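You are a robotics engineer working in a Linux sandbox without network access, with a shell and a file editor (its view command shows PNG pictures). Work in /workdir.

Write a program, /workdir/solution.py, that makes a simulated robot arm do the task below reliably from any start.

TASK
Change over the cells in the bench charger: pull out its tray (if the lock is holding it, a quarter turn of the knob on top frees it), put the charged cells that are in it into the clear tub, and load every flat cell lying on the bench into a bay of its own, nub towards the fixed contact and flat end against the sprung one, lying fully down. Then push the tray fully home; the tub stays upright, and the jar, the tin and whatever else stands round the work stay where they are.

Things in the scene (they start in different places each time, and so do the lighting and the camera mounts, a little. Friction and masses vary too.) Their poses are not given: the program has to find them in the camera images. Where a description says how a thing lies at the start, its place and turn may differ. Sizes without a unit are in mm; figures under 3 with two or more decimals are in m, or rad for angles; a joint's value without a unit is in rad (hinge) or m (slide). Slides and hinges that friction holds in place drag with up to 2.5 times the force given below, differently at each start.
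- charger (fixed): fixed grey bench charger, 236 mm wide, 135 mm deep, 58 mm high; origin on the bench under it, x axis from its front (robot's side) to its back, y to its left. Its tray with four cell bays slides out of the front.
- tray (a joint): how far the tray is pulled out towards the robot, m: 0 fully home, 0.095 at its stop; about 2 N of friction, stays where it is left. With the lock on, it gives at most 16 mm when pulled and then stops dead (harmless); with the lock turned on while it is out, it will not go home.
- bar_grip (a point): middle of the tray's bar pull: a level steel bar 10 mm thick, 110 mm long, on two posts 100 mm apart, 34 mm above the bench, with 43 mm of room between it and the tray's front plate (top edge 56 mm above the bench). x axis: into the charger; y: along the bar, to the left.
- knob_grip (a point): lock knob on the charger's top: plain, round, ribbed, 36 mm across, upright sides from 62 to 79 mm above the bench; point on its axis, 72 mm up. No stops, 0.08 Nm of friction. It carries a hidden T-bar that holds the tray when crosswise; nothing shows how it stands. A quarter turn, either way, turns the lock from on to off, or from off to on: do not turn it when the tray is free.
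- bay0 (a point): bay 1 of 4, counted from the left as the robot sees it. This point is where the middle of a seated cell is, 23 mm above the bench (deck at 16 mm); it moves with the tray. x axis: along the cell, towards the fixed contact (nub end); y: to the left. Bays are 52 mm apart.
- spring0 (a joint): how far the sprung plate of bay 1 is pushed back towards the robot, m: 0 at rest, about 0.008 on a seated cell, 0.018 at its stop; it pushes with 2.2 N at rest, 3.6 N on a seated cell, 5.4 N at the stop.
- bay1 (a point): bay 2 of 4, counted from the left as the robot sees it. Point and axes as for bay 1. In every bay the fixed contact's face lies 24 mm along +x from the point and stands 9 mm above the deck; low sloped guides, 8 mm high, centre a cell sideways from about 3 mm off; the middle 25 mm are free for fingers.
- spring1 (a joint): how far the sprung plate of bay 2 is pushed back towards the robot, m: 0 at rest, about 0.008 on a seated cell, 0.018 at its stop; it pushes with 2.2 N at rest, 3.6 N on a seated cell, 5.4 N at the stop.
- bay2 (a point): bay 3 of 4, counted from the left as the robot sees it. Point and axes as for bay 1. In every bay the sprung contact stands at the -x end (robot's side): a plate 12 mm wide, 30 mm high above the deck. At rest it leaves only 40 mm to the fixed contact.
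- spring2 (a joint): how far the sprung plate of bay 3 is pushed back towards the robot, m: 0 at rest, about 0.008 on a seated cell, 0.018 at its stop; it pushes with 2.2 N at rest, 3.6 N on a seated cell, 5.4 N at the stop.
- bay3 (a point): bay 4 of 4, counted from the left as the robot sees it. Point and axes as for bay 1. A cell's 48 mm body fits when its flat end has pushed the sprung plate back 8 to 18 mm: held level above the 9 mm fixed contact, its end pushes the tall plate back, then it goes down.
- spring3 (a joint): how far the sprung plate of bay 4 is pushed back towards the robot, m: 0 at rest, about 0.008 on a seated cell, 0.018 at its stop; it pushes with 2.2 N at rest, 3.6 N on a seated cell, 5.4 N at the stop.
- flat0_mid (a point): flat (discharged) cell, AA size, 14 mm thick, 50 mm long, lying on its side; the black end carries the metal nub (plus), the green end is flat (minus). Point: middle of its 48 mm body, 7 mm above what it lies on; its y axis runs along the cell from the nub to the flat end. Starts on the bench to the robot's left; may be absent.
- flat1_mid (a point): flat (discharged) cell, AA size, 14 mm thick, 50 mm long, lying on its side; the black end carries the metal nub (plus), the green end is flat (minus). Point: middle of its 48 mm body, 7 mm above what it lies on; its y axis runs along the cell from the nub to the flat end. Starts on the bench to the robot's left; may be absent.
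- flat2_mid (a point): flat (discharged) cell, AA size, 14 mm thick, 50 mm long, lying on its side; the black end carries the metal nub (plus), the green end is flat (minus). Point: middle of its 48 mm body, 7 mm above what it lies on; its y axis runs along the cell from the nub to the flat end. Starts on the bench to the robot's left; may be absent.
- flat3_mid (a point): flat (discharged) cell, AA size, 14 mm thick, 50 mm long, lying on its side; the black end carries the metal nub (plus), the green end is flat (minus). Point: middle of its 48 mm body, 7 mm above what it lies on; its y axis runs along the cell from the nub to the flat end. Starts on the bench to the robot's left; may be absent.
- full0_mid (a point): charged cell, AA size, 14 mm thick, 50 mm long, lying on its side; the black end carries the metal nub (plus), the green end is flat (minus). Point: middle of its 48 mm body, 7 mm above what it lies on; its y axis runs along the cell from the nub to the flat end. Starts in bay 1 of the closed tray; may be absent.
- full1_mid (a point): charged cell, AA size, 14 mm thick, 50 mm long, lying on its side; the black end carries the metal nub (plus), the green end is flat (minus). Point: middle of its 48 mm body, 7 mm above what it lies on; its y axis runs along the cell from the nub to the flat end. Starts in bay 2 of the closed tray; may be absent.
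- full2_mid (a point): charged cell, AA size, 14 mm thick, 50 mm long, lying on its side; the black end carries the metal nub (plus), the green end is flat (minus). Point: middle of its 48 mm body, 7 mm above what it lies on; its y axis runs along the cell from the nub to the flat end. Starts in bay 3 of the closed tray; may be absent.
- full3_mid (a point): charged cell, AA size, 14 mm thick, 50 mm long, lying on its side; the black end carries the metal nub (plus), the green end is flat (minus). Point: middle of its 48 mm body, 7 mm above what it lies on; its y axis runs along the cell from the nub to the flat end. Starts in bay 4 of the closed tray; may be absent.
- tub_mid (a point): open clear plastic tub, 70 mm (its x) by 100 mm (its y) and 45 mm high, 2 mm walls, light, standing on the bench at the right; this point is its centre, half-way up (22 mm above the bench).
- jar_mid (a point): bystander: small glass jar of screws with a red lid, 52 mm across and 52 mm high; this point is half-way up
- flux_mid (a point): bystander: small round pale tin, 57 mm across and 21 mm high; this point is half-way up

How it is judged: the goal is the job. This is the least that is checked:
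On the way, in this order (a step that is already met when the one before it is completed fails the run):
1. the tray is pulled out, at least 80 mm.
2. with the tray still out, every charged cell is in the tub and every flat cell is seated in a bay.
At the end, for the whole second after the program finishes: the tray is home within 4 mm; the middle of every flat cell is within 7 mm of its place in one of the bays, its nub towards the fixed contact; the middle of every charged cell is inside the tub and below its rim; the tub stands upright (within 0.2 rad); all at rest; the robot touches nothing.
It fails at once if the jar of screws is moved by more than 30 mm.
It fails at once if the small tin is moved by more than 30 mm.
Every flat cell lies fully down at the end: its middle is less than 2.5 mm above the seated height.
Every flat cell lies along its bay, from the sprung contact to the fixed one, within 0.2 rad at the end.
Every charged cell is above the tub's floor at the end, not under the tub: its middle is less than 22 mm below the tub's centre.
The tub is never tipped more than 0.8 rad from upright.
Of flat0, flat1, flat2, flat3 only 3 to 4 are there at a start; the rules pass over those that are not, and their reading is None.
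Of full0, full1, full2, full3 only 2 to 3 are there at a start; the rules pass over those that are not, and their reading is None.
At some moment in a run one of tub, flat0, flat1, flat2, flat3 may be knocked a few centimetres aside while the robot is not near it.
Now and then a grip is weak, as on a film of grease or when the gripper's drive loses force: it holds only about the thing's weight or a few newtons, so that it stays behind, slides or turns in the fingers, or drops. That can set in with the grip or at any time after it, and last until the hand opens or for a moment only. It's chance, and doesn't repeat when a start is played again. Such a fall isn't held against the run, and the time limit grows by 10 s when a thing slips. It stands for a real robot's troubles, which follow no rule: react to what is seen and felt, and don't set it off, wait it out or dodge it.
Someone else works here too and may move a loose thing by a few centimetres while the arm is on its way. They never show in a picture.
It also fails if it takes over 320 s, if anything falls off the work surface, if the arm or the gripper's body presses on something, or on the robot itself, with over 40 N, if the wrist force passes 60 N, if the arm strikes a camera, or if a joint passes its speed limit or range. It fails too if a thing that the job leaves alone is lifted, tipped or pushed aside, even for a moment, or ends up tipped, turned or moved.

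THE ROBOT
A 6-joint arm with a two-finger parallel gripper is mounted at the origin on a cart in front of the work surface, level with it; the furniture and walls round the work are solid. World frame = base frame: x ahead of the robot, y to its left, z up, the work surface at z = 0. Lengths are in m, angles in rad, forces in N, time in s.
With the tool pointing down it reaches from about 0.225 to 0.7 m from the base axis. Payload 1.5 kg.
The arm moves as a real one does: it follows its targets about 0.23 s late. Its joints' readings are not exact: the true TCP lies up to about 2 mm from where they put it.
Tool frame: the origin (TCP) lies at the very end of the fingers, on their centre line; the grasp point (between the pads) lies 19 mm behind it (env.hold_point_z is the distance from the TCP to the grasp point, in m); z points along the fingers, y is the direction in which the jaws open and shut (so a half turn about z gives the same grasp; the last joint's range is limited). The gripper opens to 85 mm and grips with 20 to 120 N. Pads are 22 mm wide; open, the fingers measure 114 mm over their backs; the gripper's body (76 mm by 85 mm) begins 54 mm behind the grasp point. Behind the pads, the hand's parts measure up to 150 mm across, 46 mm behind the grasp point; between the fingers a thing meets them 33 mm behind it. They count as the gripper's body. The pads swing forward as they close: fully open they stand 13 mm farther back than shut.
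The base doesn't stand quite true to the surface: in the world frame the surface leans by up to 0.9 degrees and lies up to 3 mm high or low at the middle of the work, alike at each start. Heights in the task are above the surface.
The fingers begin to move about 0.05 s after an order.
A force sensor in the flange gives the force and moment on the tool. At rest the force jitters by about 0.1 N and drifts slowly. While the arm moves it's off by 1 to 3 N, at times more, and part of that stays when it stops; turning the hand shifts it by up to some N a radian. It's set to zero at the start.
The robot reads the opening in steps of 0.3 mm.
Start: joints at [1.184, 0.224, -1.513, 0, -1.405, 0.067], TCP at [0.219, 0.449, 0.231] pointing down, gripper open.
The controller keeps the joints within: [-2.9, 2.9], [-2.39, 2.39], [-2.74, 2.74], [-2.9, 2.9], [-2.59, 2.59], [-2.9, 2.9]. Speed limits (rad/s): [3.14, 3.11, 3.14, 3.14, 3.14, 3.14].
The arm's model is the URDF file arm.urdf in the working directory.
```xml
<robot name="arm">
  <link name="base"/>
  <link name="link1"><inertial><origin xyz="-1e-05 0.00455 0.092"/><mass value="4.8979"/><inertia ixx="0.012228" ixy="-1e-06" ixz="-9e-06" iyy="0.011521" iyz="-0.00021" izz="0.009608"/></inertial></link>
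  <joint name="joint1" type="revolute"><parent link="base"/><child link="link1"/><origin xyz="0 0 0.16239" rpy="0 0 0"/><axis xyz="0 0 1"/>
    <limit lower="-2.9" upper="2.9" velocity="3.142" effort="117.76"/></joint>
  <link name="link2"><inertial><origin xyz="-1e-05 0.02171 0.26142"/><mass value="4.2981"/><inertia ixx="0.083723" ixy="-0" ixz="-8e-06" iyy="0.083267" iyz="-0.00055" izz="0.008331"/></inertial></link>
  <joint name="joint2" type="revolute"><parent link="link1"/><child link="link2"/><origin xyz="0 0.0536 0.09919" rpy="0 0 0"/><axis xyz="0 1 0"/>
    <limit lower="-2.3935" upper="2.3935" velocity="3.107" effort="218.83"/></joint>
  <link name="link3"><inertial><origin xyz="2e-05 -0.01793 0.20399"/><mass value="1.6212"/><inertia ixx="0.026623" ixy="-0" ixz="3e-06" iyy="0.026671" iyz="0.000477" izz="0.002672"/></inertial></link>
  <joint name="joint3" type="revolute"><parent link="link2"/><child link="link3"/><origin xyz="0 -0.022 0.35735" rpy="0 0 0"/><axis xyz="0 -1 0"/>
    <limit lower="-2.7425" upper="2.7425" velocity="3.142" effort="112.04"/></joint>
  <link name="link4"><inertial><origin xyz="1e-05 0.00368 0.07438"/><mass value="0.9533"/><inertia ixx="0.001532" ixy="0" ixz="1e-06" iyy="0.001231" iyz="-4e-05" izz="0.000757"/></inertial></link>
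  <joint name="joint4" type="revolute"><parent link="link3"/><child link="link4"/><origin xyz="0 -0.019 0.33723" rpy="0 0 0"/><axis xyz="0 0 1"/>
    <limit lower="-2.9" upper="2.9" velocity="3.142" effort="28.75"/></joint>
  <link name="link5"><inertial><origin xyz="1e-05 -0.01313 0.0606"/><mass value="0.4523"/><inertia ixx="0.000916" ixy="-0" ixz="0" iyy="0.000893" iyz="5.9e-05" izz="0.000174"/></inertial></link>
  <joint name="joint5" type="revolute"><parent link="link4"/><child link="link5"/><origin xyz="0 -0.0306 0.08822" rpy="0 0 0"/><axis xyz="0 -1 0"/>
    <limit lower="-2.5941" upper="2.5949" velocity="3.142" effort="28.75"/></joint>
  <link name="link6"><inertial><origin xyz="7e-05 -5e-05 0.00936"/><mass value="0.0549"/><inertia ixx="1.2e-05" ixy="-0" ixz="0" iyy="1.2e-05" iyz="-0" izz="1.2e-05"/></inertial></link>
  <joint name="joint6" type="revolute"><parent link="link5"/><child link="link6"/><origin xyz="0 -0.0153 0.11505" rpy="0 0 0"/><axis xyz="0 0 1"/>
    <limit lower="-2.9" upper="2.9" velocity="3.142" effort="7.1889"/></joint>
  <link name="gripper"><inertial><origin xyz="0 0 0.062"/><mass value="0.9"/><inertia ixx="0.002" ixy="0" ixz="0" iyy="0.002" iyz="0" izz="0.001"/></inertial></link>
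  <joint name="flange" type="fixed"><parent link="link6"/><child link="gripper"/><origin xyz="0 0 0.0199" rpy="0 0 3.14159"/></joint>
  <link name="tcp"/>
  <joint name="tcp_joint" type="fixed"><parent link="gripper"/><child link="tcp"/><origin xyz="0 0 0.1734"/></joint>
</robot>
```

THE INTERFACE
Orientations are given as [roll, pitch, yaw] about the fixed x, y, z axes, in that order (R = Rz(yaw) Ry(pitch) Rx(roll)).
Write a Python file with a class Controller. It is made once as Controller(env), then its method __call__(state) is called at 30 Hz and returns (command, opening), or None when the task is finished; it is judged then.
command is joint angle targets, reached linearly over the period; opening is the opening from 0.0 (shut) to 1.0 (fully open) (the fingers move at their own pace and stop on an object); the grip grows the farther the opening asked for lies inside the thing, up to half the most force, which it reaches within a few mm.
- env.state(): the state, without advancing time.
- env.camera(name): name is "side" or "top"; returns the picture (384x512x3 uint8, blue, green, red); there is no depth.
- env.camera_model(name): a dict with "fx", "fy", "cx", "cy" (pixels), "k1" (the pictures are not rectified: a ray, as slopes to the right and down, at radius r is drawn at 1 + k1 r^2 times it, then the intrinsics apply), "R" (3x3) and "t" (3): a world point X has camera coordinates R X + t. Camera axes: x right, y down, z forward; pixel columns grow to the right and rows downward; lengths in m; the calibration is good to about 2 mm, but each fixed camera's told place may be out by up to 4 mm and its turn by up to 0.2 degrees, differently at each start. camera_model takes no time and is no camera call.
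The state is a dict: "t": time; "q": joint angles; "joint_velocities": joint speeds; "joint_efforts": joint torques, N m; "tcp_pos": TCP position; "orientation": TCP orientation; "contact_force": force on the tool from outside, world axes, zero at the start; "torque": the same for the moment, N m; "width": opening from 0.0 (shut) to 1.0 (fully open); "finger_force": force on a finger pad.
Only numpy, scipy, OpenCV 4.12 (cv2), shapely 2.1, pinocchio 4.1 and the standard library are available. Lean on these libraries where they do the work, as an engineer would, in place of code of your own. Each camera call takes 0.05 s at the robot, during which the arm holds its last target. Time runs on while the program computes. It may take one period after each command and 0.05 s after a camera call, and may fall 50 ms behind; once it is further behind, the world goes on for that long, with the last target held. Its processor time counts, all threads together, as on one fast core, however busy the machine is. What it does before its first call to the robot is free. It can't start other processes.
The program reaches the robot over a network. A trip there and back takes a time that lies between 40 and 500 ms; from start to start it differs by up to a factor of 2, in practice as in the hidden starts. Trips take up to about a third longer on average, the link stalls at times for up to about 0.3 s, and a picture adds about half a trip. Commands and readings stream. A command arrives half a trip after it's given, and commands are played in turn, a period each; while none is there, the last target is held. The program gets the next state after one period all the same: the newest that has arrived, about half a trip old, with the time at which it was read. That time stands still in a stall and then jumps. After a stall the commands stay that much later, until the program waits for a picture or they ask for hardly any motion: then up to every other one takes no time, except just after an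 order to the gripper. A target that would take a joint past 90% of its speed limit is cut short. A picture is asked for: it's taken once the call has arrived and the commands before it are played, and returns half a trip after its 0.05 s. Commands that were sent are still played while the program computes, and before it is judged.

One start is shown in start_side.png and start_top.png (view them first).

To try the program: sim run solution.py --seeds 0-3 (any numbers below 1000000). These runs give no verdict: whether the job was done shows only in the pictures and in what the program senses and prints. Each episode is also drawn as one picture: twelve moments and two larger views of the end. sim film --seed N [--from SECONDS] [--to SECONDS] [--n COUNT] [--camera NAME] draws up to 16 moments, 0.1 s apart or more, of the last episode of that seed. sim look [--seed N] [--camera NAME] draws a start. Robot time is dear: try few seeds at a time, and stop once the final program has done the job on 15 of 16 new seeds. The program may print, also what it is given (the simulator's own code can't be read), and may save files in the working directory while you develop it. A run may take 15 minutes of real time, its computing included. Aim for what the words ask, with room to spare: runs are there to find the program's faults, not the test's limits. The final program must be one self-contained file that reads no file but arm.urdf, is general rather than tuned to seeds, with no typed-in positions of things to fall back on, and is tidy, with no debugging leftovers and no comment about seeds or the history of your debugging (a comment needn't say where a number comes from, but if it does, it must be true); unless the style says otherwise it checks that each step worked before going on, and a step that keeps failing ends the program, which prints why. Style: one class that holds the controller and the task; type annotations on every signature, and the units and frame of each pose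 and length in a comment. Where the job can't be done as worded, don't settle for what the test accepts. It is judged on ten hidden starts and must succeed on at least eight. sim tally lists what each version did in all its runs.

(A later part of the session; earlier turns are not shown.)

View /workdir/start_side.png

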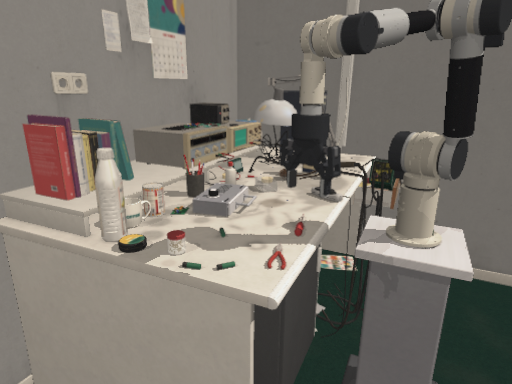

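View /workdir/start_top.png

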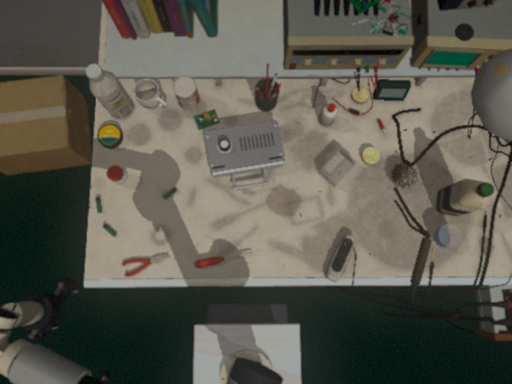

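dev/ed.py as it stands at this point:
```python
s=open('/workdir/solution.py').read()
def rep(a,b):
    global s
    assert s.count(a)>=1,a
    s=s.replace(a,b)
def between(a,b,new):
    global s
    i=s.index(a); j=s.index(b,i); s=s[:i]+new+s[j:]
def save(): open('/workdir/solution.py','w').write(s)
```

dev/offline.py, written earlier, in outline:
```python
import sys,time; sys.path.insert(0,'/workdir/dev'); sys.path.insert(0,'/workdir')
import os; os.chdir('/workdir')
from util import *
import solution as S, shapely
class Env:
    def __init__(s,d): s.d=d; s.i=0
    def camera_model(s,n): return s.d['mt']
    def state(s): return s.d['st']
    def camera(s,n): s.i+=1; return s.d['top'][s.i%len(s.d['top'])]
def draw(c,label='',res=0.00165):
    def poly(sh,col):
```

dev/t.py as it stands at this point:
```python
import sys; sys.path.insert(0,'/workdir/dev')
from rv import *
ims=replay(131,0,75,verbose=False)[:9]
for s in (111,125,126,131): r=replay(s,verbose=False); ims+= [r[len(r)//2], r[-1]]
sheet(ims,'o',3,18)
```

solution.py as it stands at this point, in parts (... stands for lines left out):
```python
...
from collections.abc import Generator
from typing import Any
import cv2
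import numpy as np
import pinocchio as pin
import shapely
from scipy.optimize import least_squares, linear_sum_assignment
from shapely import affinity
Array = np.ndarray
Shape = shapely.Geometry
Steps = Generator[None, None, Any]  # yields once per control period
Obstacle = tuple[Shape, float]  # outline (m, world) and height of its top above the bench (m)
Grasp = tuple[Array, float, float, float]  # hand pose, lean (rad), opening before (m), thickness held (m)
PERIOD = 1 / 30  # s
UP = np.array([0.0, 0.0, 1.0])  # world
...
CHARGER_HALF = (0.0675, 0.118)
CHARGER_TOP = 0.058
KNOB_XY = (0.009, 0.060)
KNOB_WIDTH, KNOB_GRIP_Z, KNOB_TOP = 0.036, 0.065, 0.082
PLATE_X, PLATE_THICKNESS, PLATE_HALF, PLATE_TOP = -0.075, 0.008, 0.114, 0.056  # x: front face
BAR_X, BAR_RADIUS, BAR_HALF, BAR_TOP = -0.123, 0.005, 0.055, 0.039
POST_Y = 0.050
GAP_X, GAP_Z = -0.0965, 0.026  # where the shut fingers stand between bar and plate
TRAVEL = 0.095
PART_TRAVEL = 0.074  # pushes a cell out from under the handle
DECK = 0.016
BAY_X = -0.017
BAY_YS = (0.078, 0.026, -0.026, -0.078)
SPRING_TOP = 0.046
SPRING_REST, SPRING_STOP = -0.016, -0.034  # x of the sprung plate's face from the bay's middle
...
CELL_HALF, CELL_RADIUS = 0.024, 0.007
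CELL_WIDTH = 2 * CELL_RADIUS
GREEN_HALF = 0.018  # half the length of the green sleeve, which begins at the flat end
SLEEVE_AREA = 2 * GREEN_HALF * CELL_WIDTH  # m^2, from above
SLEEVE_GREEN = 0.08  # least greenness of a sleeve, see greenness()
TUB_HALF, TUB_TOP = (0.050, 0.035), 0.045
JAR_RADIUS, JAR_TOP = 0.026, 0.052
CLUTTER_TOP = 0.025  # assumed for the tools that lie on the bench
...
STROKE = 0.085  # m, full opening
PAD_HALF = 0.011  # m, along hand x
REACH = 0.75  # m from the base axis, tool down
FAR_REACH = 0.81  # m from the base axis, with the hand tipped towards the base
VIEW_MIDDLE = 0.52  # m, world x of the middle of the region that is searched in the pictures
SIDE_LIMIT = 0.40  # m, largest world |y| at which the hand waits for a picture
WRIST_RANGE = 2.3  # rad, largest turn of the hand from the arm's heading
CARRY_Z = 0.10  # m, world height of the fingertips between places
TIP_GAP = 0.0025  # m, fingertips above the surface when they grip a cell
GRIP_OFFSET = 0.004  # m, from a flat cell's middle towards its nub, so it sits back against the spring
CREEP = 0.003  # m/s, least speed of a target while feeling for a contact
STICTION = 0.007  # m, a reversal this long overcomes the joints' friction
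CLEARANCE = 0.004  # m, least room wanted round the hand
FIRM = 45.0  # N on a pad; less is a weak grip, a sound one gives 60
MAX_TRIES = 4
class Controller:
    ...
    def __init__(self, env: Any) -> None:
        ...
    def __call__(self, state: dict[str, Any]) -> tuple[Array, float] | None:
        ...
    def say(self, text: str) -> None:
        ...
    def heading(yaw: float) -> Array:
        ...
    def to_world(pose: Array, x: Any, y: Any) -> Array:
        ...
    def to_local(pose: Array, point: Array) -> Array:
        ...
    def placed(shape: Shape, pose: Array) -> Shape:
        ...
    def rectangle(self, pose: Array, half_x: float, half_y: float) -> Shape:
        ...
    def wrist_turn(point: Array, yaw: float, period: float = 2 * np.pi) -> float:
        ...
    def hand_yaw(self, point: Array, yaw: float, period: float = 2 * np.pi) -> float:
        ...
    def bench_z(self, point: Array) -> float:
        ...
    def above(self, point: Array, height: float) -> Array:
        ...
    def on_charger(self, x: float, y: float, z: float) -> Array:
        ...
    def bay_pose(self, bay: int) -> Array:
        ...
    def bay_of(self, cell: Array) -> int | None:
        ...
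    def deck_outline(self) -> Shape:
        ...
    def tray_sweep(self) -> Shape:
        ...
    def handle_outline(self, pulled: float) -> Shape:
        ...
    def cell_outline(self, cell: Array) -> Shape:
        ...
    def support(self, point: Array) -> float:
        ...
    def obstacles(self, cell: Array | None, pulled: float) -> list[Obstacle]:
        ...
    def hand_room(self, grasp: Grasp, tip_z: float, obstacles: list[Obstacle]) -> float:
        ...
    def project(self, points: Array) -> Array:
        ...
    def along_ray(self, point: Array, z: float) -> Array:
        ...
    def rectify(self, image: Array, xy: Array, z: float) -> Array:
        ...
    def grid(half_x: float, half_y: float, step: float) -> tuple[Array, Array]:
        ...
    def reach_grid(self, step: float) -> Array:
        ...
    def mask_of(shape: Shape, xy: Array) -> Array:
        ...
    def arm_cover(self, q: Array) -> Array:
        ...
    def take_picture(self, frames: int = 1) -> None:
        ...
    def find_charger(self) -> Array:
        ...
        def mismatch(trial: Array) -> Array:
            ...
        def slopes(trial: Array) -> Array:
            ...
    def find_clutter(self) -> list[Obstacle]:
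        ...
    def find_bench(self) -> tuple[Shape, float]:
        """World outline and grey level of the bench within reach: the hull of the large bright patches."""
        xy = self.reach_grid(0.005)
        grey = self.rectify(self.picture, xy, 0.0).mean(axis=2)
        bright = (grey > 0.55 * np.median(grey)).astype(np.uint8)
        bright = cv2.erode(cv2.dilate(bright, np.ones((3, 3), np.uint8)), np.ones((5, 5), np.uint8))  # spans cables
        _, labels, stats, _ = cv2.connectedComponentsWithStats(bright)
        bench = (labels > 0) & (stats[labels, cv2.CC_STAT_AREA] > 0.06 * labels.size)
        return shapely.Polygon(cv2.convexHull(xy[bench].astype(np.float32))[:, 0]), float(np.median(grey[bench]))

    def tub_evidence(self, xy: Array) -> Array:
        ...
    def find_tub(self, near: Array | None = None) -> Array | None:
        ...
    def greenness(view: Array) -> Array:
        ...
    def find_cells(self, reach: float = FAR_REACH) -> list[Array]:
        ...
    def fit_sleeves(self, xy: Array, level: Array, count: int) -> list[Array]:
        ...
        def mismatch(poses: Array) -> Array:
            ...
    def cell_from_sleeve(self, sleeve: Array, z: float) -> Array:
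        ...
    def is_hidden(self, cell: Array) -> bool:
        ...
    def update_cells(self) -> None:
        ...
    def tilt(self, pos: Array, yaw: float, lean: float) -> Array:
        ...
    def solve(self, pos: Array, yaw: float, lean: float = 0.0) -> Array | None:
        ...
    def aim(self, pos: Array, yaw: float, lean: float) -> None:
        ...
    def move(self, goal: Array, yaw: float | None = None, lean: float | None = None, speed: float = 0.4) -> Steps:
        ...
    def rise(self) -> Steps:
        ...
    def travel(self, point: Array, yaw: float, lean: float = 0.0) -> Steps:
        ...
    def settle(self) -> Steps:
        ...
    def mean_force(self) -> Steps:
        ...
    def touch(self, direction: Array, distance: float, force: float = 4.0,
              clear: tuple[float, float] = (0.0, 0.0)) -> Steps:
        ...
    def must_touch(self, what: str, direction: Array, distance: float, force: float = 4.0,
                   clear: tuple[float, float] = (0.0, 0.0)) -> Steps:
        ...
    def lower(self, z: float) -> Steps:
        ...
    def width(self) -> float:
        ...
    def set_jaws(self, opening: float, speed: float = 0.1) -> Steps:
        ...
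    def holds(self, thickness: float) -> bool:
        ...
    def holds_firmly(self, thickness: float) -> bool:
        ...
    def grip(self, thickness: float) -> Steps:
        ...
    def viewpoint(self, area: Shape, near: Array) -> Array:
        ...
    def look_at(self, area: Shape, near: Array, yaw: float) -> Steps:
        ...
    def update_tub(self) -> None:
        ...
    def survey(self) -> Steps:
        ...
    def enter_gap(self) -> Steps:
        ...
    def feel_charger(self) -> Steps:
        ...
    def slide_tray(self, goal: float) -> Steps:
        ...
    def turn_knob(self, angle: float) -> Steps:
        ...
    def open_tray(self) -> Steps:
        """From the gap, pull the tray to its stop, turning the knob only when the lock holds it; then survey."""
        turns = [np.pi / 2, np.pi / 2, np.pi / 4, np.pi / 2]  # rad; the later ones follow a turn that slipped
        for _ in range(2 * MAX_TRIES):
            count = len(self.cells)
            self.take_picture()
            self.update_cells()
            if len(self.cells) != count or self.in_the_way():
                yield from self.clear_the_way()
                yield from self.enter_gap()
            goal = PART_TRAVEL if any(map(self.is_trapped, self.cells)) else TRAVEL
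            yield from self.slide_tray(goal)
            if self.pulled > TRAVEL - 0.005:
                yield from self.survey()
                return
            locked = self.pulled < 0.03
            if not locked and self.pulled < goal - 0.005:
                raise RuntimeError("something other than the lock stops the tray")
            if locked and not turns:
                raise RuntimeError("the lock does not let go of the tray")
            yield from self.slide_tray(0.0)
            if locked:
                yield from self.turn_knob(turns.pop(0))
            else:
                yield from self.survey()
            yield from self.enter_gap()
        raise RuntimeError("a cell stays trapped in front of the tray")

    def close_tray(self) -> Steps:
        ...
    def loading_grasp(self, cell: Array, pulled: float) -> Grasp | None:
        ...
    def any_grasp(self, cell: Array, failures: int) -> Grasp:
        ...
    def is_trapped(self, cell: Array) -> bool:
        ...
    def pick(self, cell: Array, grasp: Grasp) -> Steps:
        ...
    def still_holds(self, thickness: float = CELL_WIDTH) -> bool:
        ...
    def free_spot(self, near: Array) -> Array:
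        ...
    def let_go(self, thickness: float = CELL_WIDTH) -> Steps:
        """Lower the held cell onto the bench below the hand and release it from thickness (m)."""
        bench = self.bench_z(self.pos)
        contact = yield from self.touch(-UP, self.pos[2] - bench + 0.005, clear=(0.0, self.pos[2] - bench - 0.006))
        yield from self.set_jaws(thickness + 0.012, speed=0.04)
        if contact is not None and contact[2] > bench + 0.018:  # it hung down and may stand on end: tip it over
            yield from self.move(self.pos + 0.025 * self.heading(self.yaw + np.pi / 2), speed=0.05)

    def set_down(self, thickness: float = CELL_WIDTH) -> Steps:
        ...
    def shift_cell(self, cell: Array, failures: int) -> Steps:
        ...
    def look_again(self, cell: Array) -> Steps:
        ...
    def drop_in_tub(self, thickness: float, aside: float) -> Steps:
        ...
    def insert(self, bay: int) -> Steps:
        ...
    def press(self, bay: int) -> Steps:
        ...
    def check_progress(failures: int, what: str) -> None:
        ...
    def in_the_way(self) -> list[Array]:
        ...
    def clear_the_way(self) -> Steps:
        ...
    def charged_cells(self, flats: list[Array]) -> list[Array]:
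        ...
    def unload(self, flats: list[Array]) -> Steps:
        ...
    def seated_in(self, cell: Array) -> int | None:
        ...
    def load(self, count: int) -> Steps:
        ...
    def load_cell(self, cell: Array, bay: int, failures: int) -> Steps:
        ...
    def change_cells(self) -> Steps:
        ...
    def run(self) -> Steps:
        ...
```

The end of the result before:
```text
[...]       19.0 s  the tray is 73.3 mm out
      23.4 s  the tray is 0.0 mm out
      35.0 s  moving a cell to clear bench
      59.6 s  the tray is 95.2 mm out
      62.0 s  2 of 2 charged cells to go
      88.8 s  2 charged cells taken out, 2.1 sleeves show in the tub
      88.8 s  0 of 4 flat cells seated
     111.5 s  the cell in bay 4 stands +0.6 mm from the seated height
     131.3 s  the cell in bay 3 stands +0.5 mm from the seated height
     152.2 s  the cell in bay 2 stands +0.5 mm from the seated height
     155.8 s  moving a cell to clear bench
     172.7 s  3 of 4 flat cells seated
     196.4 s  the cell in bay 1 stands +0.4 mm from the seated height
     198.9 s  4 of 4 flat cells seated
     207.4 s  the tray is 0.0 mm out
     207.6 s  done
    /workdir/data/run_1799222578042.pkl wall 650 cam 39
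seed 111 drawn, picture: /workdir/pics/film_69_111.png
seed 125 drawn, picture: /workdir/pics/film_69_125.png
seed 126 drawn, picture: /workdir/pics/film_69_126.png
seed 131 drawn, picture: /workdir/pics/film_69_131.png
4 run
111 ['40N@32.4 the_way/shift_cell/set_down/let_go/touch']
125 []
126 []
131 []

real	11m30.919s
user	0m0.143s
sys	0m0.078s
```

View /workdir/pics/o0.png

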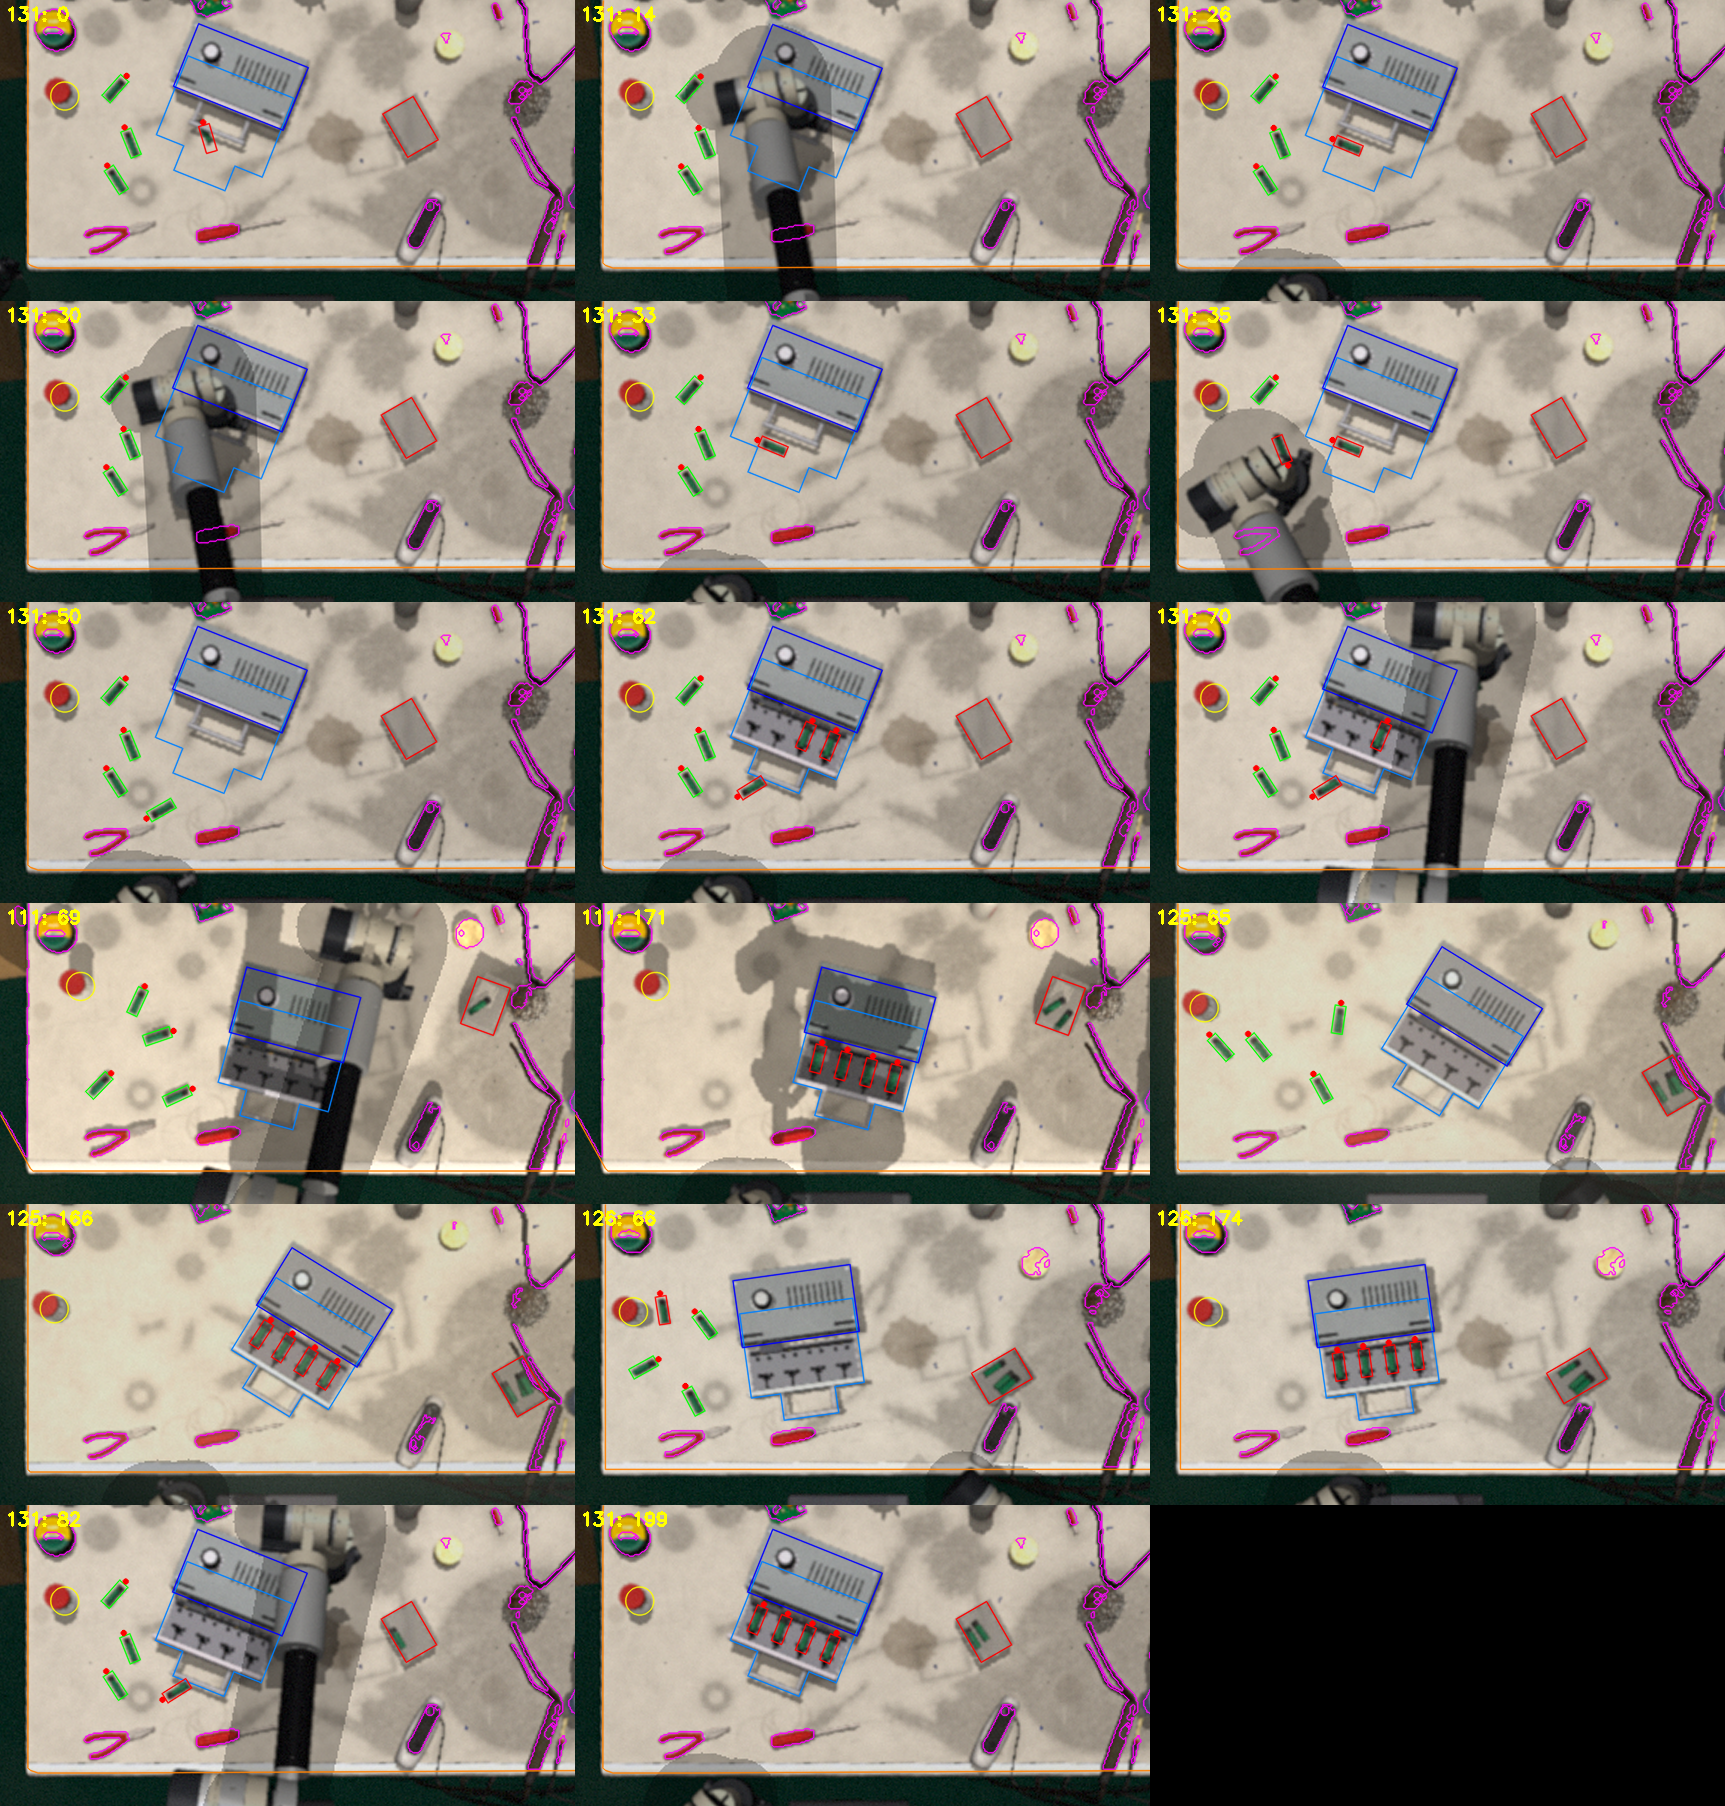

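```bash
cd /workdir; python3 - <<'E'
import sys,re; sys.path.insert(0,'/workdir/dev')
from ed import *
rep("grey > 0.55 * np.median(grey)","grey > 0.6 * np.median(grey)")
rep("> 0.06 * labels.size","> 0.12 * labels.size")
rep('''        contact = yield from self.touch(-UP, self.pos[2] - bench + 0.005, clear=(0.0, self.pos[2] - bench - 0.006))''','''        height = self.pos[2] - bench
        contact = yield from self.touch(-UP, height + 0.005, clear=(0.0, height - 0.010))''')
rep('''            else:
                yield from self.survey()
            yield from self.enter_gap()''','''            else:
                yield from self.clear_the_way()
            yield from self.enter_gap()''')
save()
E
cat > dev/t.py <<'E'
import sys; sys.path.insert(0,'/workdir/dev')
from offline import *
for s in [*range(16),*range(100,132)]:
    c=S.Controller(Env(load(s))); c.take_picture(2); b,g=c.find_bench(); print(s,np.round(b.bounds,2),round(b.area,3),end=' | ')
E
python3 dev/t.py; awk 'length>120{print FILENAME": "FNR": "length}' solution.py; sed -n 400,800p solution.py
```

```text
0 [ 0.27 -0.7   0.85  0.5 ] 0.693 | 1 [ 0.26 -0.7   0.85  0.5 ] 0.701 | 2 [ 0.27 -0.7   0.85  0.5 ] 0.693 | 3 [ 0.26 -0.7   0.85  0.49] 0.694 | 4 [ 0.26 -0.7   0.85  0.5 ] 0.701 | 5 [ 0.26 -0.7   0.85  0.49] 0.695 | 6 [ 0.27 -0.7   0.85  0.5 ] 0.692 | 7 [ 0.27 -0.7   0.85  0.5 ] 0.693 | 8 [ 0.26 -0.7   0.85  0.5 ] 0.698 | 9 [ 0.27 -0.7   0.85  0.5 ] 0.69 | 10 [ 0.26 -0.7   0.85  0.5 ] 0.698 | 11 [ 0.26 -0.7   0.85  0.5 ] 0.698 | 12 [ 0.26 -0.7   0.85  0.5 ] 0.697 | 13 [ 0.27 -0.7   0.85  0.5 ] 0.693 | 14 [ 0.26 -0.7   0.85  0.5 ] 0.701 | 15 [ 0.26 -0.7   0.85  0.5 ] 0.698 | 100 [ 0.26 -0.7   0.85  0.49] 0.693 | 101 [ 0.27 -0.7   0.85  0.5 ] 0.693 | 102 [ 0.27 -0.7   0.85  0.5 ] 0.694 | 103 [ 0.27 -0.7   0.85  0.5 ] 0.696 | 104 [ 0.26 -0.7   0.85  0.5 ] 0.698 | 105 [ 0.27 -0.7   0.85  0.5 ] 0.696 | 106 [ 0.26 -0.7   0.85  0.49] 0.696 | 107 [ 0.27 -0.7   0.85  0.49] 0.69 | 108 [ 0.27 -0.7   0.85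  0.49] 0.69 | 109 [ 0.26 -0.7   0.85  0.49] 0.693 | 110 [ 0.26 -0.7   0.85  0.49] 0.702 | 111 [ 0.26 -0.7   0.85  0.49] 0.696 | 112 [ 0.27 -0.7   0.85  0.5 ] 0.695 | 113 [ 0.27 -0.7   0.85  0.5 ] 0.692 | 114 [ 0.26 -0.7   0.85  0.49] 0.702 | 115 [ 0.26 -0.7   0.85  0.49] 0.695 | 116 [ 0.26 -0.7   0.85  0.5 ] 0.698 | 117 [ 0.26 -0.7   0.85  0.5 ] 0.699 | 118 [ 0.26 -0.7   0.85  0.5 ] 0.699 | 119 [ 0.27 -0.7   0.85  0.5 ] 0.696 | 120 [ 0.26 -0.7   0.85  0.49] 0.693 | 121 [ 0.26 -0.7   0.85  0.49] 0.696 | 122 [ 0.26 -0.7   0.85  0.5 ] 0.698 | 123 [ 0.27 -0.7   0.85  0.5 ] 0.696 | 124 [ 0.28 -0.7   0.85  0.5 ] 0.687 | 125 [ 0.26 -0.7   0.85  0.5 ] 0.699 | 126 [ 0.27 -0.7   0.85  0.49] 0.69 | 127 [ 0.27 -0.7   0.85  0.5 ] 0.693 | 128 [ 0.26 -0.7   0.85  0.5 ] 0.689 | 129 [ 0.26 -0.7   0.85  0.5 ] 0.667 | 130 [ 0.27 -0.7   0.85  0.5 ] 0.695 | 131 [ 0.26 -0.7   0.85  0.5 ] 0.696 |         known = (self.rectangle(self.charger, *CHARGER_HALF) | self.placed(tray, self.charger)).buffer(0.012)
        usable = shapely.contains_xy(self.bench - known, xy[..., 0], xy[..., 1])
        usable &= self.rectify(self.hidden, xy, z) < 0.5
        brightest = np.percentile(red[usable], 93)
        blueness = np.log(blue / red)
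        blueness -= np.median(blueness[usable & (red > 0.5 * brightest) & (red < 0.87 * brightest)])
        bluish = np.clip((blueness - 0.008) / 0.022, 0, 1) * ((red > 0.3 * brightest) & (blueness < 0.15))
        evidence = np.dstack([bluish * (red < share * brightest) for share in (0.87, 0.95, 1.1)])
        evidence[cv2.dilate((self.greenness(view) > SLEEVE_GREEN).astype(np.uint8), np.ones((3, 3))) > 0] = 0.8
        evidence[~usable] = 0.2
        return evidence.astype(np.float32)

    def find_tub(self, near: Array | None = None) -> Array | None:
        """Pose of the tub, anywhere on the right or else close to a world point."""
        step = 0.003
        xy = self.reach_grid(step)
        xy = xy[:, xy[0, :, 1] < 0.05]
        evidence = self.tub_evidence(xy)
        if near is not None:
            window = np.ix_(abs(xy[:, 0, 0] - near[0]) < 0.15, abs(xy[0, :, 1] - near[1]) < 0.15)
            xy, evidence = xy[window], evidence[window]
        x, y = self.grid(0.078, 0.078, step)
        best, pose = 0.0, np.zeros(3)
        for yaw in np.arange(0, np.pi, np.pi / 36):
            along, across = np.moveaxis(self.to_world(np.array([0, 0, -yaw]), x, y), -1, 0)
            outside = np.maximum(abs(along) - TUB_HALF[0], abs(across) - TUB_HALF[1])
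            floor, ring = outside < 0, (outside > 0.002) & (outside < 0.016)
            kernel = (floor / floor.sum() - ring / ring.sum()).astype(np.float32)
            scores = cv2.filter2D(evidence, -1, kernel, borderType=cv2.BORDER_REPLICATE).max(axis=2)
            _, score, _, (column, row) = cv2.minMaxLoc(scores)
            if score > best:
                best, pose = score, np.r_[xy[row, column], yaw]
        return pose if best > 0.45 else None

    @staticmethod
    def greenness(view: Array) -> Array:
        """Excess of green in a view, as a share of the bench's brightness; negative for pale things."""
        scaled = view / np.median(view[::4, ::4].reshape(-1, 3), axis=0)
        return scaled @ np.array([-0.3, 1.0, -0.7], np.float32) - 0.5 * np.maximum(scaled[..., 1] - 0.8, 0)

    def find_cells(self, reach: float = FAR_REACH) -> list[Array]:
        """Poses of the cells within reach (m) and outside the tub, by their green sleeves and black ends."""
        step = 0.002
        xy = self.reach_grid(step)
        z = self.bench_z(self.charger) + CELL_RADIUS
        green = self.greenness(self.rectify(self.picture, xy, z))
        inside = self.rectangle(self.tub, *TUB_HALF).buffer(0.003)
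        self.green_in_tub = float(np.sum(green[self.mask_of(inside, xy)] > SLEEVE_GREEN)) * step**2
        green[self.mask_of(inside, xy)] = 0
        green[~self.mask_of(self.bench, xy)] -= 0.12  # the floor is a dull green
        count, labels, stats, _ = cv2.connectedComponentsWithStats((green > SLEEVE_GREEN).astype(np.uint8))
        sleeve_area = SLEEVE_AREA / step**2
        cells = []
        for label in range(1, count):
            column, row, columns, rows, area = stats[label]
            if not 0.35 < area / sleeve_area < 3.5:
                continue
            window = np.s_[max(row - 2, 0):row + rows + 2, max(column - 2, 0):column + columns + 2]
            patch = labels[window] == label
            middle = shapely.Point(xy[window][patch].mean(axis=0))
            radius = np.hypot(middle.x, middle.y)
            far_clutter = radius > REACH and any(shape.distance(middle) < 0.008 for shape, _ in self.clutter)
            if radius > reach or far_clutter or self.bench.distance(middle) > 0.01:
                continue
            near = cv2.dilate(patch.astype(np.uint8), np.ones((5, 5), np.uint8)) > 0
            level = np.clip(green[window][near] / np.percentile(green[window][patch], 75), 0, 1)
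            sleeves = self.fit_sleeves(xy[window][near], level, max(1, round(1.15 * level.sum() / sleeve_area)))
            cells += [self.cell_from_sleeve(sleeve, z) for sleeve in sleeves]
        return cells

    def fit_sleeves(self, xy: Array, level: Array, count: int) -> list[Array]:
        """Poses of count sleeves that explain the greenness level (0 to 1) at world points xy (m)."""
        def mismatch(poses: Array) -> Array:
            drawn = np.zeros(len(xy))
            for pose in poses.reshape(-1, 3):
                along, across = self.to_world(np.array([0, 0, -pose[2]]), *(xy - pose[:2]).T).T
                drawn += ((1 + np.tanh((GREEN_HALF - abs(along)) / 0.003))
                          * (1 + np.tanh((CELL_RADIUS - abs(across)) / 0.003)) / 4)
            return drawn - level

        middle = np.average(xy, axis=0, weights=level)
        axis = np.linalg.eigh(np.cov(xy.T, aweights=level))[1][:, 1]
        yaw = np.arctan2(axis[1], axis[0])
        spread = np.arange(count) - (count - 1) / 2
        starts = [np.c_[self.to_world(np.r_[middle, yaw], dx * spread, dy * spread), np.full(count, yaw + turn)]
                  for dx, dy, turn in [(0, 0.014, 0), (0.03, 0, 0), (0.02, 0, 0.8), (0.02, 0, -0.8)]]
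        fits = [least_squares(mismatch, start.ravel(), x_scale=[0.001, 0.001, 0.1] * count, max_nfev=30)
                for start in starts[:1 if count == 1 else None]]
        return list(min(fits, key=lambda fit: fit.cost).x.reshape(-1, 3))

    def cell_from_sleeve(self, sleeve: Array, z: float) -> Array:
        """Pose of the cell whose sleeve appears at a pose on the level z (m, world)."""
        x, y = self.grid(0.003, 0.003, 0.0015)
        ends = []  # brightness just past each end of the sleeve; the dark floor tells nothing
        for side in (1, -1):
            spots = self.to_world(sleeve, x + side * (GREEN_HALF + 0.006), y)
            on_bench = self.bench.contains(shapely.Point(spots.mean(axis=(0, 1))))
            ends.append(self.rectify(self.picture, spots, z).mean() if on_bench else 0.6 * self.bench_grey)
        for height in (CHARGER_TOP, DECK, 0.0):
            middle = self.along_ray(np.r_[sleeve[:2], z], self.bench_z(sleeve) + height + CELL_RADIUS)
            if self.support(middle) == height:
                break
        sleeve = np.r_[middle[:2], sleeve[2]]
        bay = self.bay_of(sleeve)
        if bay is None:
            nub_ahead = ends[0] < ends[1]
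        else:  # both ends look black in a bay, but the sleeve lies off-centre, away from the nub
            nub_ahead = self.to_local(sleeve, self.bay_pose(bay))[0] > 0
        sleeve[2] += 0.0 if nub_ahead else np.pi
        return np.r_[self.to_world(sleeve, CELL_HALF - GREEN_HALF, 0.0), sleeve[2]]

    def is_hidden(self, cell: Array) -> bool:
        """Whether the arm may cover part of a cell (pose) in the last picture."""
        return bool(self.rectify(self.hidden, self.to_world(cell, *self.grid(CELL_HALF, 0.008, 0.008)), 0.0).any())

    def update_cells(self) -> None:
        """Take the cells from the last picture, and keep those that the arm hides in it."""
        self.cells = ([cell for cell in self.find_cells() if not self.is_hidden(cell)]
                      + [cell for cell in self.cells if self.is_hidden(cell)])

    # ------------------------------------------------------------------ motion

    def tilt(self, pos: Array, yaw: float, lean: float) -> Array:
        """How the hand's upper end is tipped (rad, as a level world vector): by lean, and as far reach needs."""
        radius = np.hypot(pos[0], pos[1])
        return lean * self.heading(yaw) - max(0.0, radius - REACH) / 0.31 * np.r_[pos[:2] / radius, 0.0]

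    def solve(self, pos: Array, yaw: float, lean: float = 0.0) -> Array | None:
        """Joint angles (rad) near the present ones for the fingertips at a world point, yaw and lean."""
        turn = pin.exp3(np.cross(UP, self.tilt(pos, yaw, lean))) @ pin.rpy.rpyToMatrix(np.pi, 0.0, yaw)
        lowest, highest = self.model.lowerPositionLimit + 0.03, self.model.upperPositionLimit - 0.03
        q = self.q.copy()
        for _ in range(40):
            pin.framesForwardKinematics(self.model, self.data, q)
            tcp = self.data.oMf[self.tcp_frame]
            error = np.r_[pos - tcp.translation, pin.log3(turn @ tcp.rotation.T)]
            if abs(error).max() < 1e-6:
                return q if np.all((lowest < q) & (q < highest)) else None
            jacobian = pin.computeFrameJacobian(self.model, self.data, q, self.tcp_frame, pin.LOCAL_WORLD_ALIGNED)
            change = np.linalg.solve(jacobian, error)
            q += change * min(1.0, 0.4 / abs(change).max())
        return None

    def aim(self, pos: Array, yaw: float, lean: float) -> None:
        """Make a world point, yaw and lean the target."""
        q = self.solve(pos, yaw, lean)
        if q is None:
            raise RuntimeError(f"the arm cannot reach {np.round(pos, 3)}")
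        self.q, self.pos, self.yaw, self.lean = q, np.array(pos), yaw, lean

    def move(self, goal: Array, yaw: float | None = None, lean: float | None = None, speed: float = 0.4) -> Steps:
        """Move smoothly on a straight line to a world point, yaw and lean, at up to speed (m/s)."""
        start = np.r_[self.pos, self.yaw, self.lean]
        change = np.r_[goal, self.yaw if yaw is None else yaw, self.lean if lean is None else lean] - start
        length, turn = np.linalg.norm(change[:3]), max(abs(change[3]), 2 * abs(change[4]))
        duration = max(1.5 * length / speed, np.sqrt(4 * length), turn, np.sqrt(turn), PERIOD)
        phase = 0.0
        while phase < 1:
            before, advance = self.q, PERIOD / duration
            while True:  # slower wherever a joint would pass 2 rad/s
                ahead = min(1.0, phase + advance)
                target = start + ahead**2 * (3 - 2 * ahead) * change
                self.aim(target[:3], target[3], target[4])
                if abs(self.q - before).max() < 2.0 * PERIOD or advance < 1e-4:
                    break
                advance *= 0.7
            phase = ahead
            yield

    def rise(self) -> Steps:
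        """Go straight up to the carrying height."""
        if self.pos[2] < CARRY_Z - 0.001:
            yield from self.move(np.r_[self.pos[:2], CARRY_Z])

    def travel(self, point: Array, yaw: float, lean: float = 0.0) -> Steps:
        """Go up and across to over a world point, ending at yaw and lean; slower with a cell in the jaws."""
        yield from self.rise()
        laden = self.state["finger_force"] > 0.3
        yield from self.move(np.r_[point[:2], CARRY_Z], yaw, lean, speed=0.28 if laden else 0.45)

    def settle(self) -> Steps:
        """Wait until the arm has caught up with its target, or has been held short of it for a while."""
        for _ in range(36):
            if (np.linalg.norm(self.state["tcp_pos"] - self.pos) < 0.0008
                    and abs(self.state["q"] - self.q).max() < 0.01):
                return
            yield

    def mean_force(self) -> Steps:
        """Return the wrist force (N, world) averaged over a moment."""
        readings = []
        for _ in range(3):
            readings.append(self.state["contact_force"])
            yield
        return np.mean(readings, axis=0)

    def touch(self, direction: Array, distance: float, force: float = 4.0,
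              clear: tuple[float, float] = (0.0, 0.0)) -> Steps:
        """Feel along a world direction for up to distance (m) until something pushes back with force (N).

        Returns the world point of the fingertips at the contact, or None. The arm follows late and the
        link may stall, so the force at a contact grows with the target's lead over the arm. That lead
        is kept short, and is longer only over the stretch clear (m), where nothing is expected.
        """
        yield from self.settle()
        zero = yield from self.mean_force()
        start = self.pos
        stiffness = 2200 / (start[0]**2 + start[1]**2) if direction[2] else 4500.0  # N/m
        sent = 0.0
        for _ in range(int((distance / CREEP + 3) / PERIOD)):
            gone = float((self.state["tcp_pos"] - start) @ direction)
            felt = zero - self.state["contact_force"]
            doubt = 0.0 if self.state["finger_force"] > 0.2 else 5.0  # N more when the pads feel nothing
            if felt @ direction > force + doubt or np.linalg.norm(felt) > force + 20:
                contact = np.array(self.state["tcp_pos"])
                self.aim(start + (gone - 0.003) * direction, self.yaw, self.lean)
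                yield
                return contact
            if gone > distance - 0.0007:
                return None
            lead = (45.0 if clear[0] <= sent < clear[1] else 24.0) / stiffness
            speed = min(lead / 0.35, 0.03) if sent < gone + lead else CREEP
            sent = min(sent + speed * PERIOD, distance)
            self.aim(start + sent * direction, self.yaw, self.lean)
            yield
        return None

    def must_touch(self, what: str, direction: Array, distance: float, force: float = 4.0,
                   clear: tuple[float, float] = (0.0, 0.0)) -> Steps:
        """As touch, for a fixed thing that has to be there."""
        contact = yield from self.touch(direction, distance, force, clear)
        if contact is None:
            raise RuntimeError(f"did not feel {what} where it should be")
        return contact

    def lower(self, z: float) -> Steps:
        """Go down to z (m, world) where nothing is expected. Returns the world point of a contact, or None."""
        return (yield from self.touch(-UP, self.pos[2] - z, clear=(0.0, np.inf)))

    @property
    def width(self) -> float:
        """The jaws' opening as read (m)."""
        return float(self.state["width"]) * STROKE

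    def set_jaws(self, opening: float, speed: float = 0.1) -> Steps:
        """Open or shut to opening (m) at speed (m/s); wait until the jaws are there or grip something."""
        shutting = opening < self.opening
        while self.opening != opening:
            gap = opening - self.opening
            self.opening = opening if abs(gap) < speed * PERIOD else self.opening + np.sign(gap) * speed * PERIOD
            yield
        gripped = 0
        for _ in range(45):
            gripped = gripped + 1 if shutting and self.state["finger_force"] > 2 else 0
            if abs(self.width - opening) < 0.001 or gripped > 5:
                return
            yield

    def holds(self, thickness: float) -> bool:
        """Whether the jaws stand on something of this thickness (m)."""
        return -0.006 < self.width - thickness < 0.003  # the pads give under a firm grip

    def holds_firmly(self, thickness: float) -> bool:
        """Whether the jaws squeeze something of this thickness (m) with their full force."""
        return self.holds(thickness) and self.state["finger_force"] > FIRM

    def grip(self, thickness: float) -> Steps:
        """Shut on something of this thickness (m), afresh if the grip is weak. Returns whether it is held."""
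        opening = self.opening
        for _ in range(MAX_TRIES):
            yield from self.set_jaws(thickness - 0.009, speed=0.05)
            if self.holds_firmly(thickness):
                return True
            weak = self.holds(thickness)
            self.say("the grip is weak" if weak else f"the jaws stopped at {1000 * self.width:.1f} mm")
            yield from self.set_jaws(opening)
            if not weak:
                break
        return False

    # ------------------------------------------------------------------ looking

    def viewpoint(self, area: Shape, near: Array) -> Array:
        """World [x, y] (m) for the hand, close to a world point, where the arm hides least of a world area."""
        rim = shapely.get_coordinates(area.convex_hull)
        view = np.zeros(self.hidden.shape, np.uint8)
        cv2.fillConvexPoly(view, self.project(np.c_[rim, np.zeros(len(rim))]).astype(np.int32), 1)
        spots = [radius * self.heading(angle)[:2] for radius in np.arange(0.27, REACH - 0.07, 0.03)
                 for angle in np.linspace(-1.0, 1.0, 29) if abs(radius * np.sin(angle)) < SIDE_LIMIT]
        spots.sort(key=lambda spot: np.linalg.norm(spot - near[:2]) + 0.3 * np.linalg.norm(spot - self.pos[:2]))
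        best, least = self.pos[:2], np.inf
        for spot in spots:
            q = self.solve(np.r_[spot, CARRY_Z], self.hand_yaw(spot, self.yaw, np.pi))
            covered = np.inf if q is None else np.count_nonzero(self.arm_cover(q) & view)
            if covered < least:
                best, least = spot, covered
            if not covered:
                break
        return best

    def look_at(self, area: Shape, near: Array, yaw: float) -> Steps:
        """Picture a world area with the hand close to a world point and, if the wrist allows, at yaw."""
        spot = self.viewpoint(area, near)
        heading = float(np.arctan2(spot[1], spot[0]))
        yield from self.travel(spot, heading + np.clip(yaw - heading, -WRIST_RANGE, WRIST_RANGE))
        yield from self.settle()
        self.take_picture()

    def update_tub(self) -> None:
        """Take the tub's pose from the last picture, if it shows there."""
        tub = self.find_tub(self.tub)
        if tub is None:
            self.say("the tub is not clear in this picture")
        else:
            self.tub = tub

    def survey(self) -> Steps:
        """Draw the arm back from the bench and note where the tub and all cells are."""
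        yield from self.look_at(self.bench.buffer(-0.04) & shapely.Point(0, 0).buffer(REACH), self.pos, self.yaw)
        self.update_tub()
        self.cells = self.find_cells()

    # ------------------------------------------------------------------ the tray

    def enter_gap(self) -> Steps:
        """Stand the shut fingers between the tray's bar and its front plate."""
        yield from self.rise()
        self.opening = 0.0
        x = GAP_X - self.pulled
        yield from self.travel(self.on_charger(x, 0, 0), self.charger[2])
        yield from self.set_jaws(0.0)
        yield from self.move(self.on_charger(x, 0, BAR_TOP + 0.008))
        if (yield from self.lower(self.on_charger(x, 0, GAP_Z)[2])) is not None:
            raise RuntimeError("the gap behind the tray's bar is blocked")

    def feel_charger(self) -> Steps:
        """Touch the bar's top, the front plate and both posts; correct the charger's pose and the camera."""
        back, left = self.heading(self.charger[2]), self.heading(self.charger[2] + np.pi / 2)
        self.opening = 0.0
        yield from self.travel(self.on_charger(BAR_X, 0, 0), self.charger[2])
        yield from self.move(self.on_charger(BAR_X, 0, BAR_TOP + 0.012))
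        top = yield from self.must_touch("the bar", -UP, 0.025, clear=(0.0, 0.006))
        self.bench_points.append(top - BAR_TOP * UP)
        yield from self.move(self.on_charger(BAR_X, 0, BAR_TOP + 0.010))
        yield from self.move(self.on_charger(GAP_X - 0.002, 0, BAR_TOP + 0.010))
        if (yield from self.lower(self.on_charger(GAP_X, 0, GAP_Z)[2])) is not None:
            raise RuntimeError("the gap behind the tray's bar is blocked")
        plate = yield from self.must_touch("the front plate", back, 0.03, force=7.0)
        shift = back * (self.to_local(self.charger, plate)[0] + PAD_HALF - PLATE_X)
        self.charger[:2] += shift[:2]
        posts = []
        for side in (1, -1):
            yield from self.move(self.on_charger(GAP_X, side * 0.021, GAP_Z))
            posts.append((yield from self.must_touch("a post of the bar", side * left, 0.028)))
        if not 0.060 < np.linalg.norm(posts[0] - posts[1]) < 0.076:  # their gap less the shut fingers
            raise RuntimeError("the bar's posts are not as far apart as they should be")
        sideways = left * self.to_local(self.charger, np.mean(posts, axis=0))[1]
        self.charger[:2] += sideways[:2]
        yield from self.move(self.on_charger(GAP_X, 0, GAP_Z))
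        shift += sideways + self.bench_z(top) * UP
        self.camera["t"] -= self.camera["R"] @ shift
        self.say(f"charger felt {np.round(1000 * shift, 1)} mm from where it was seen")

    def slide_tray(self, goal: float) -> Steps:
        """From the gap, pull the bar or push the plate until the tray stops or is out by goal (m)."""
        outwards = goal > self.pulled
        direction = self.heading(self.charger[2]) * (-1 if outwards else 1)
        way = abs(goal - self.pulled) + PLATE_X - PAD_HALF - GAP_X  # m, with the fingers' play in the gap
        clear = (0.028 if outwards else 0.0, way - 0.003)  # the lock stops a pull early
        if 0 < goal < TRAVEL:
            yield from self.touch(direction, way, 11.0, clear)
            stop = self.state["tcp_pos"]
        else:
            stop = yield from self.must_touch("the tray's stop", direction, way + 0.015, 11.0, clear)
        finger_at_home = BAR_X + BAR_RADIUS + PAD_HALF if outwards else PLATE_X - PAD_HALF
        self.pulled = float(finger_at_home - self.to_local(self.charger, stop)[0])
        self.say(f"the tray is {1000 * self.pulled:.1f} mm out")
        yield from self.move(self.on_charger(GAP_X - self.pulled, 0, GAP_Z))

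    def turn_knob(self, angle: float) -> Steps:
        """Turn the lock knob by angle (rad)."""
        knob = self.on_charger(*KNOB_XY, KNOB_GRIP_Z)
        middle = self.hand_yaw(knob, 0.0)
        yield from self.rise()
        self.opening = KNOB_WIDTH + 0.018
        yield from self.travel(knob, middle + angle / 2)
        yield from self.move(knob + 0.022 * UP)
        if (yield from self.lower(knob[2])) is not None:
            raise RuntimeError("the fingers do not pass the knob")
        if not (yield from self.grip(KNOB_WIDTH)):
            raise RuntimeError("cannot get a grip on the knob")
        yield from self.move(self.pos, middle - angle / 2)
        yield from self.settle()
        yield from self.set_jaws(KNOB_WIDTH + 0.018)

    def open_tray(self) -> Steps:
        """From the gap, pull the tray to its stop, turning the knob only when the lock holds it; then survey."""
        turns = [np.pi / 2, np.pi / 2, np.pi / 4, np.pi / 2]  # rad; the later ones follow a turn that slipped
        for _ in range(2 * MAX_TRIES):
            count = len(self.cells)
            self.take_picture()
```

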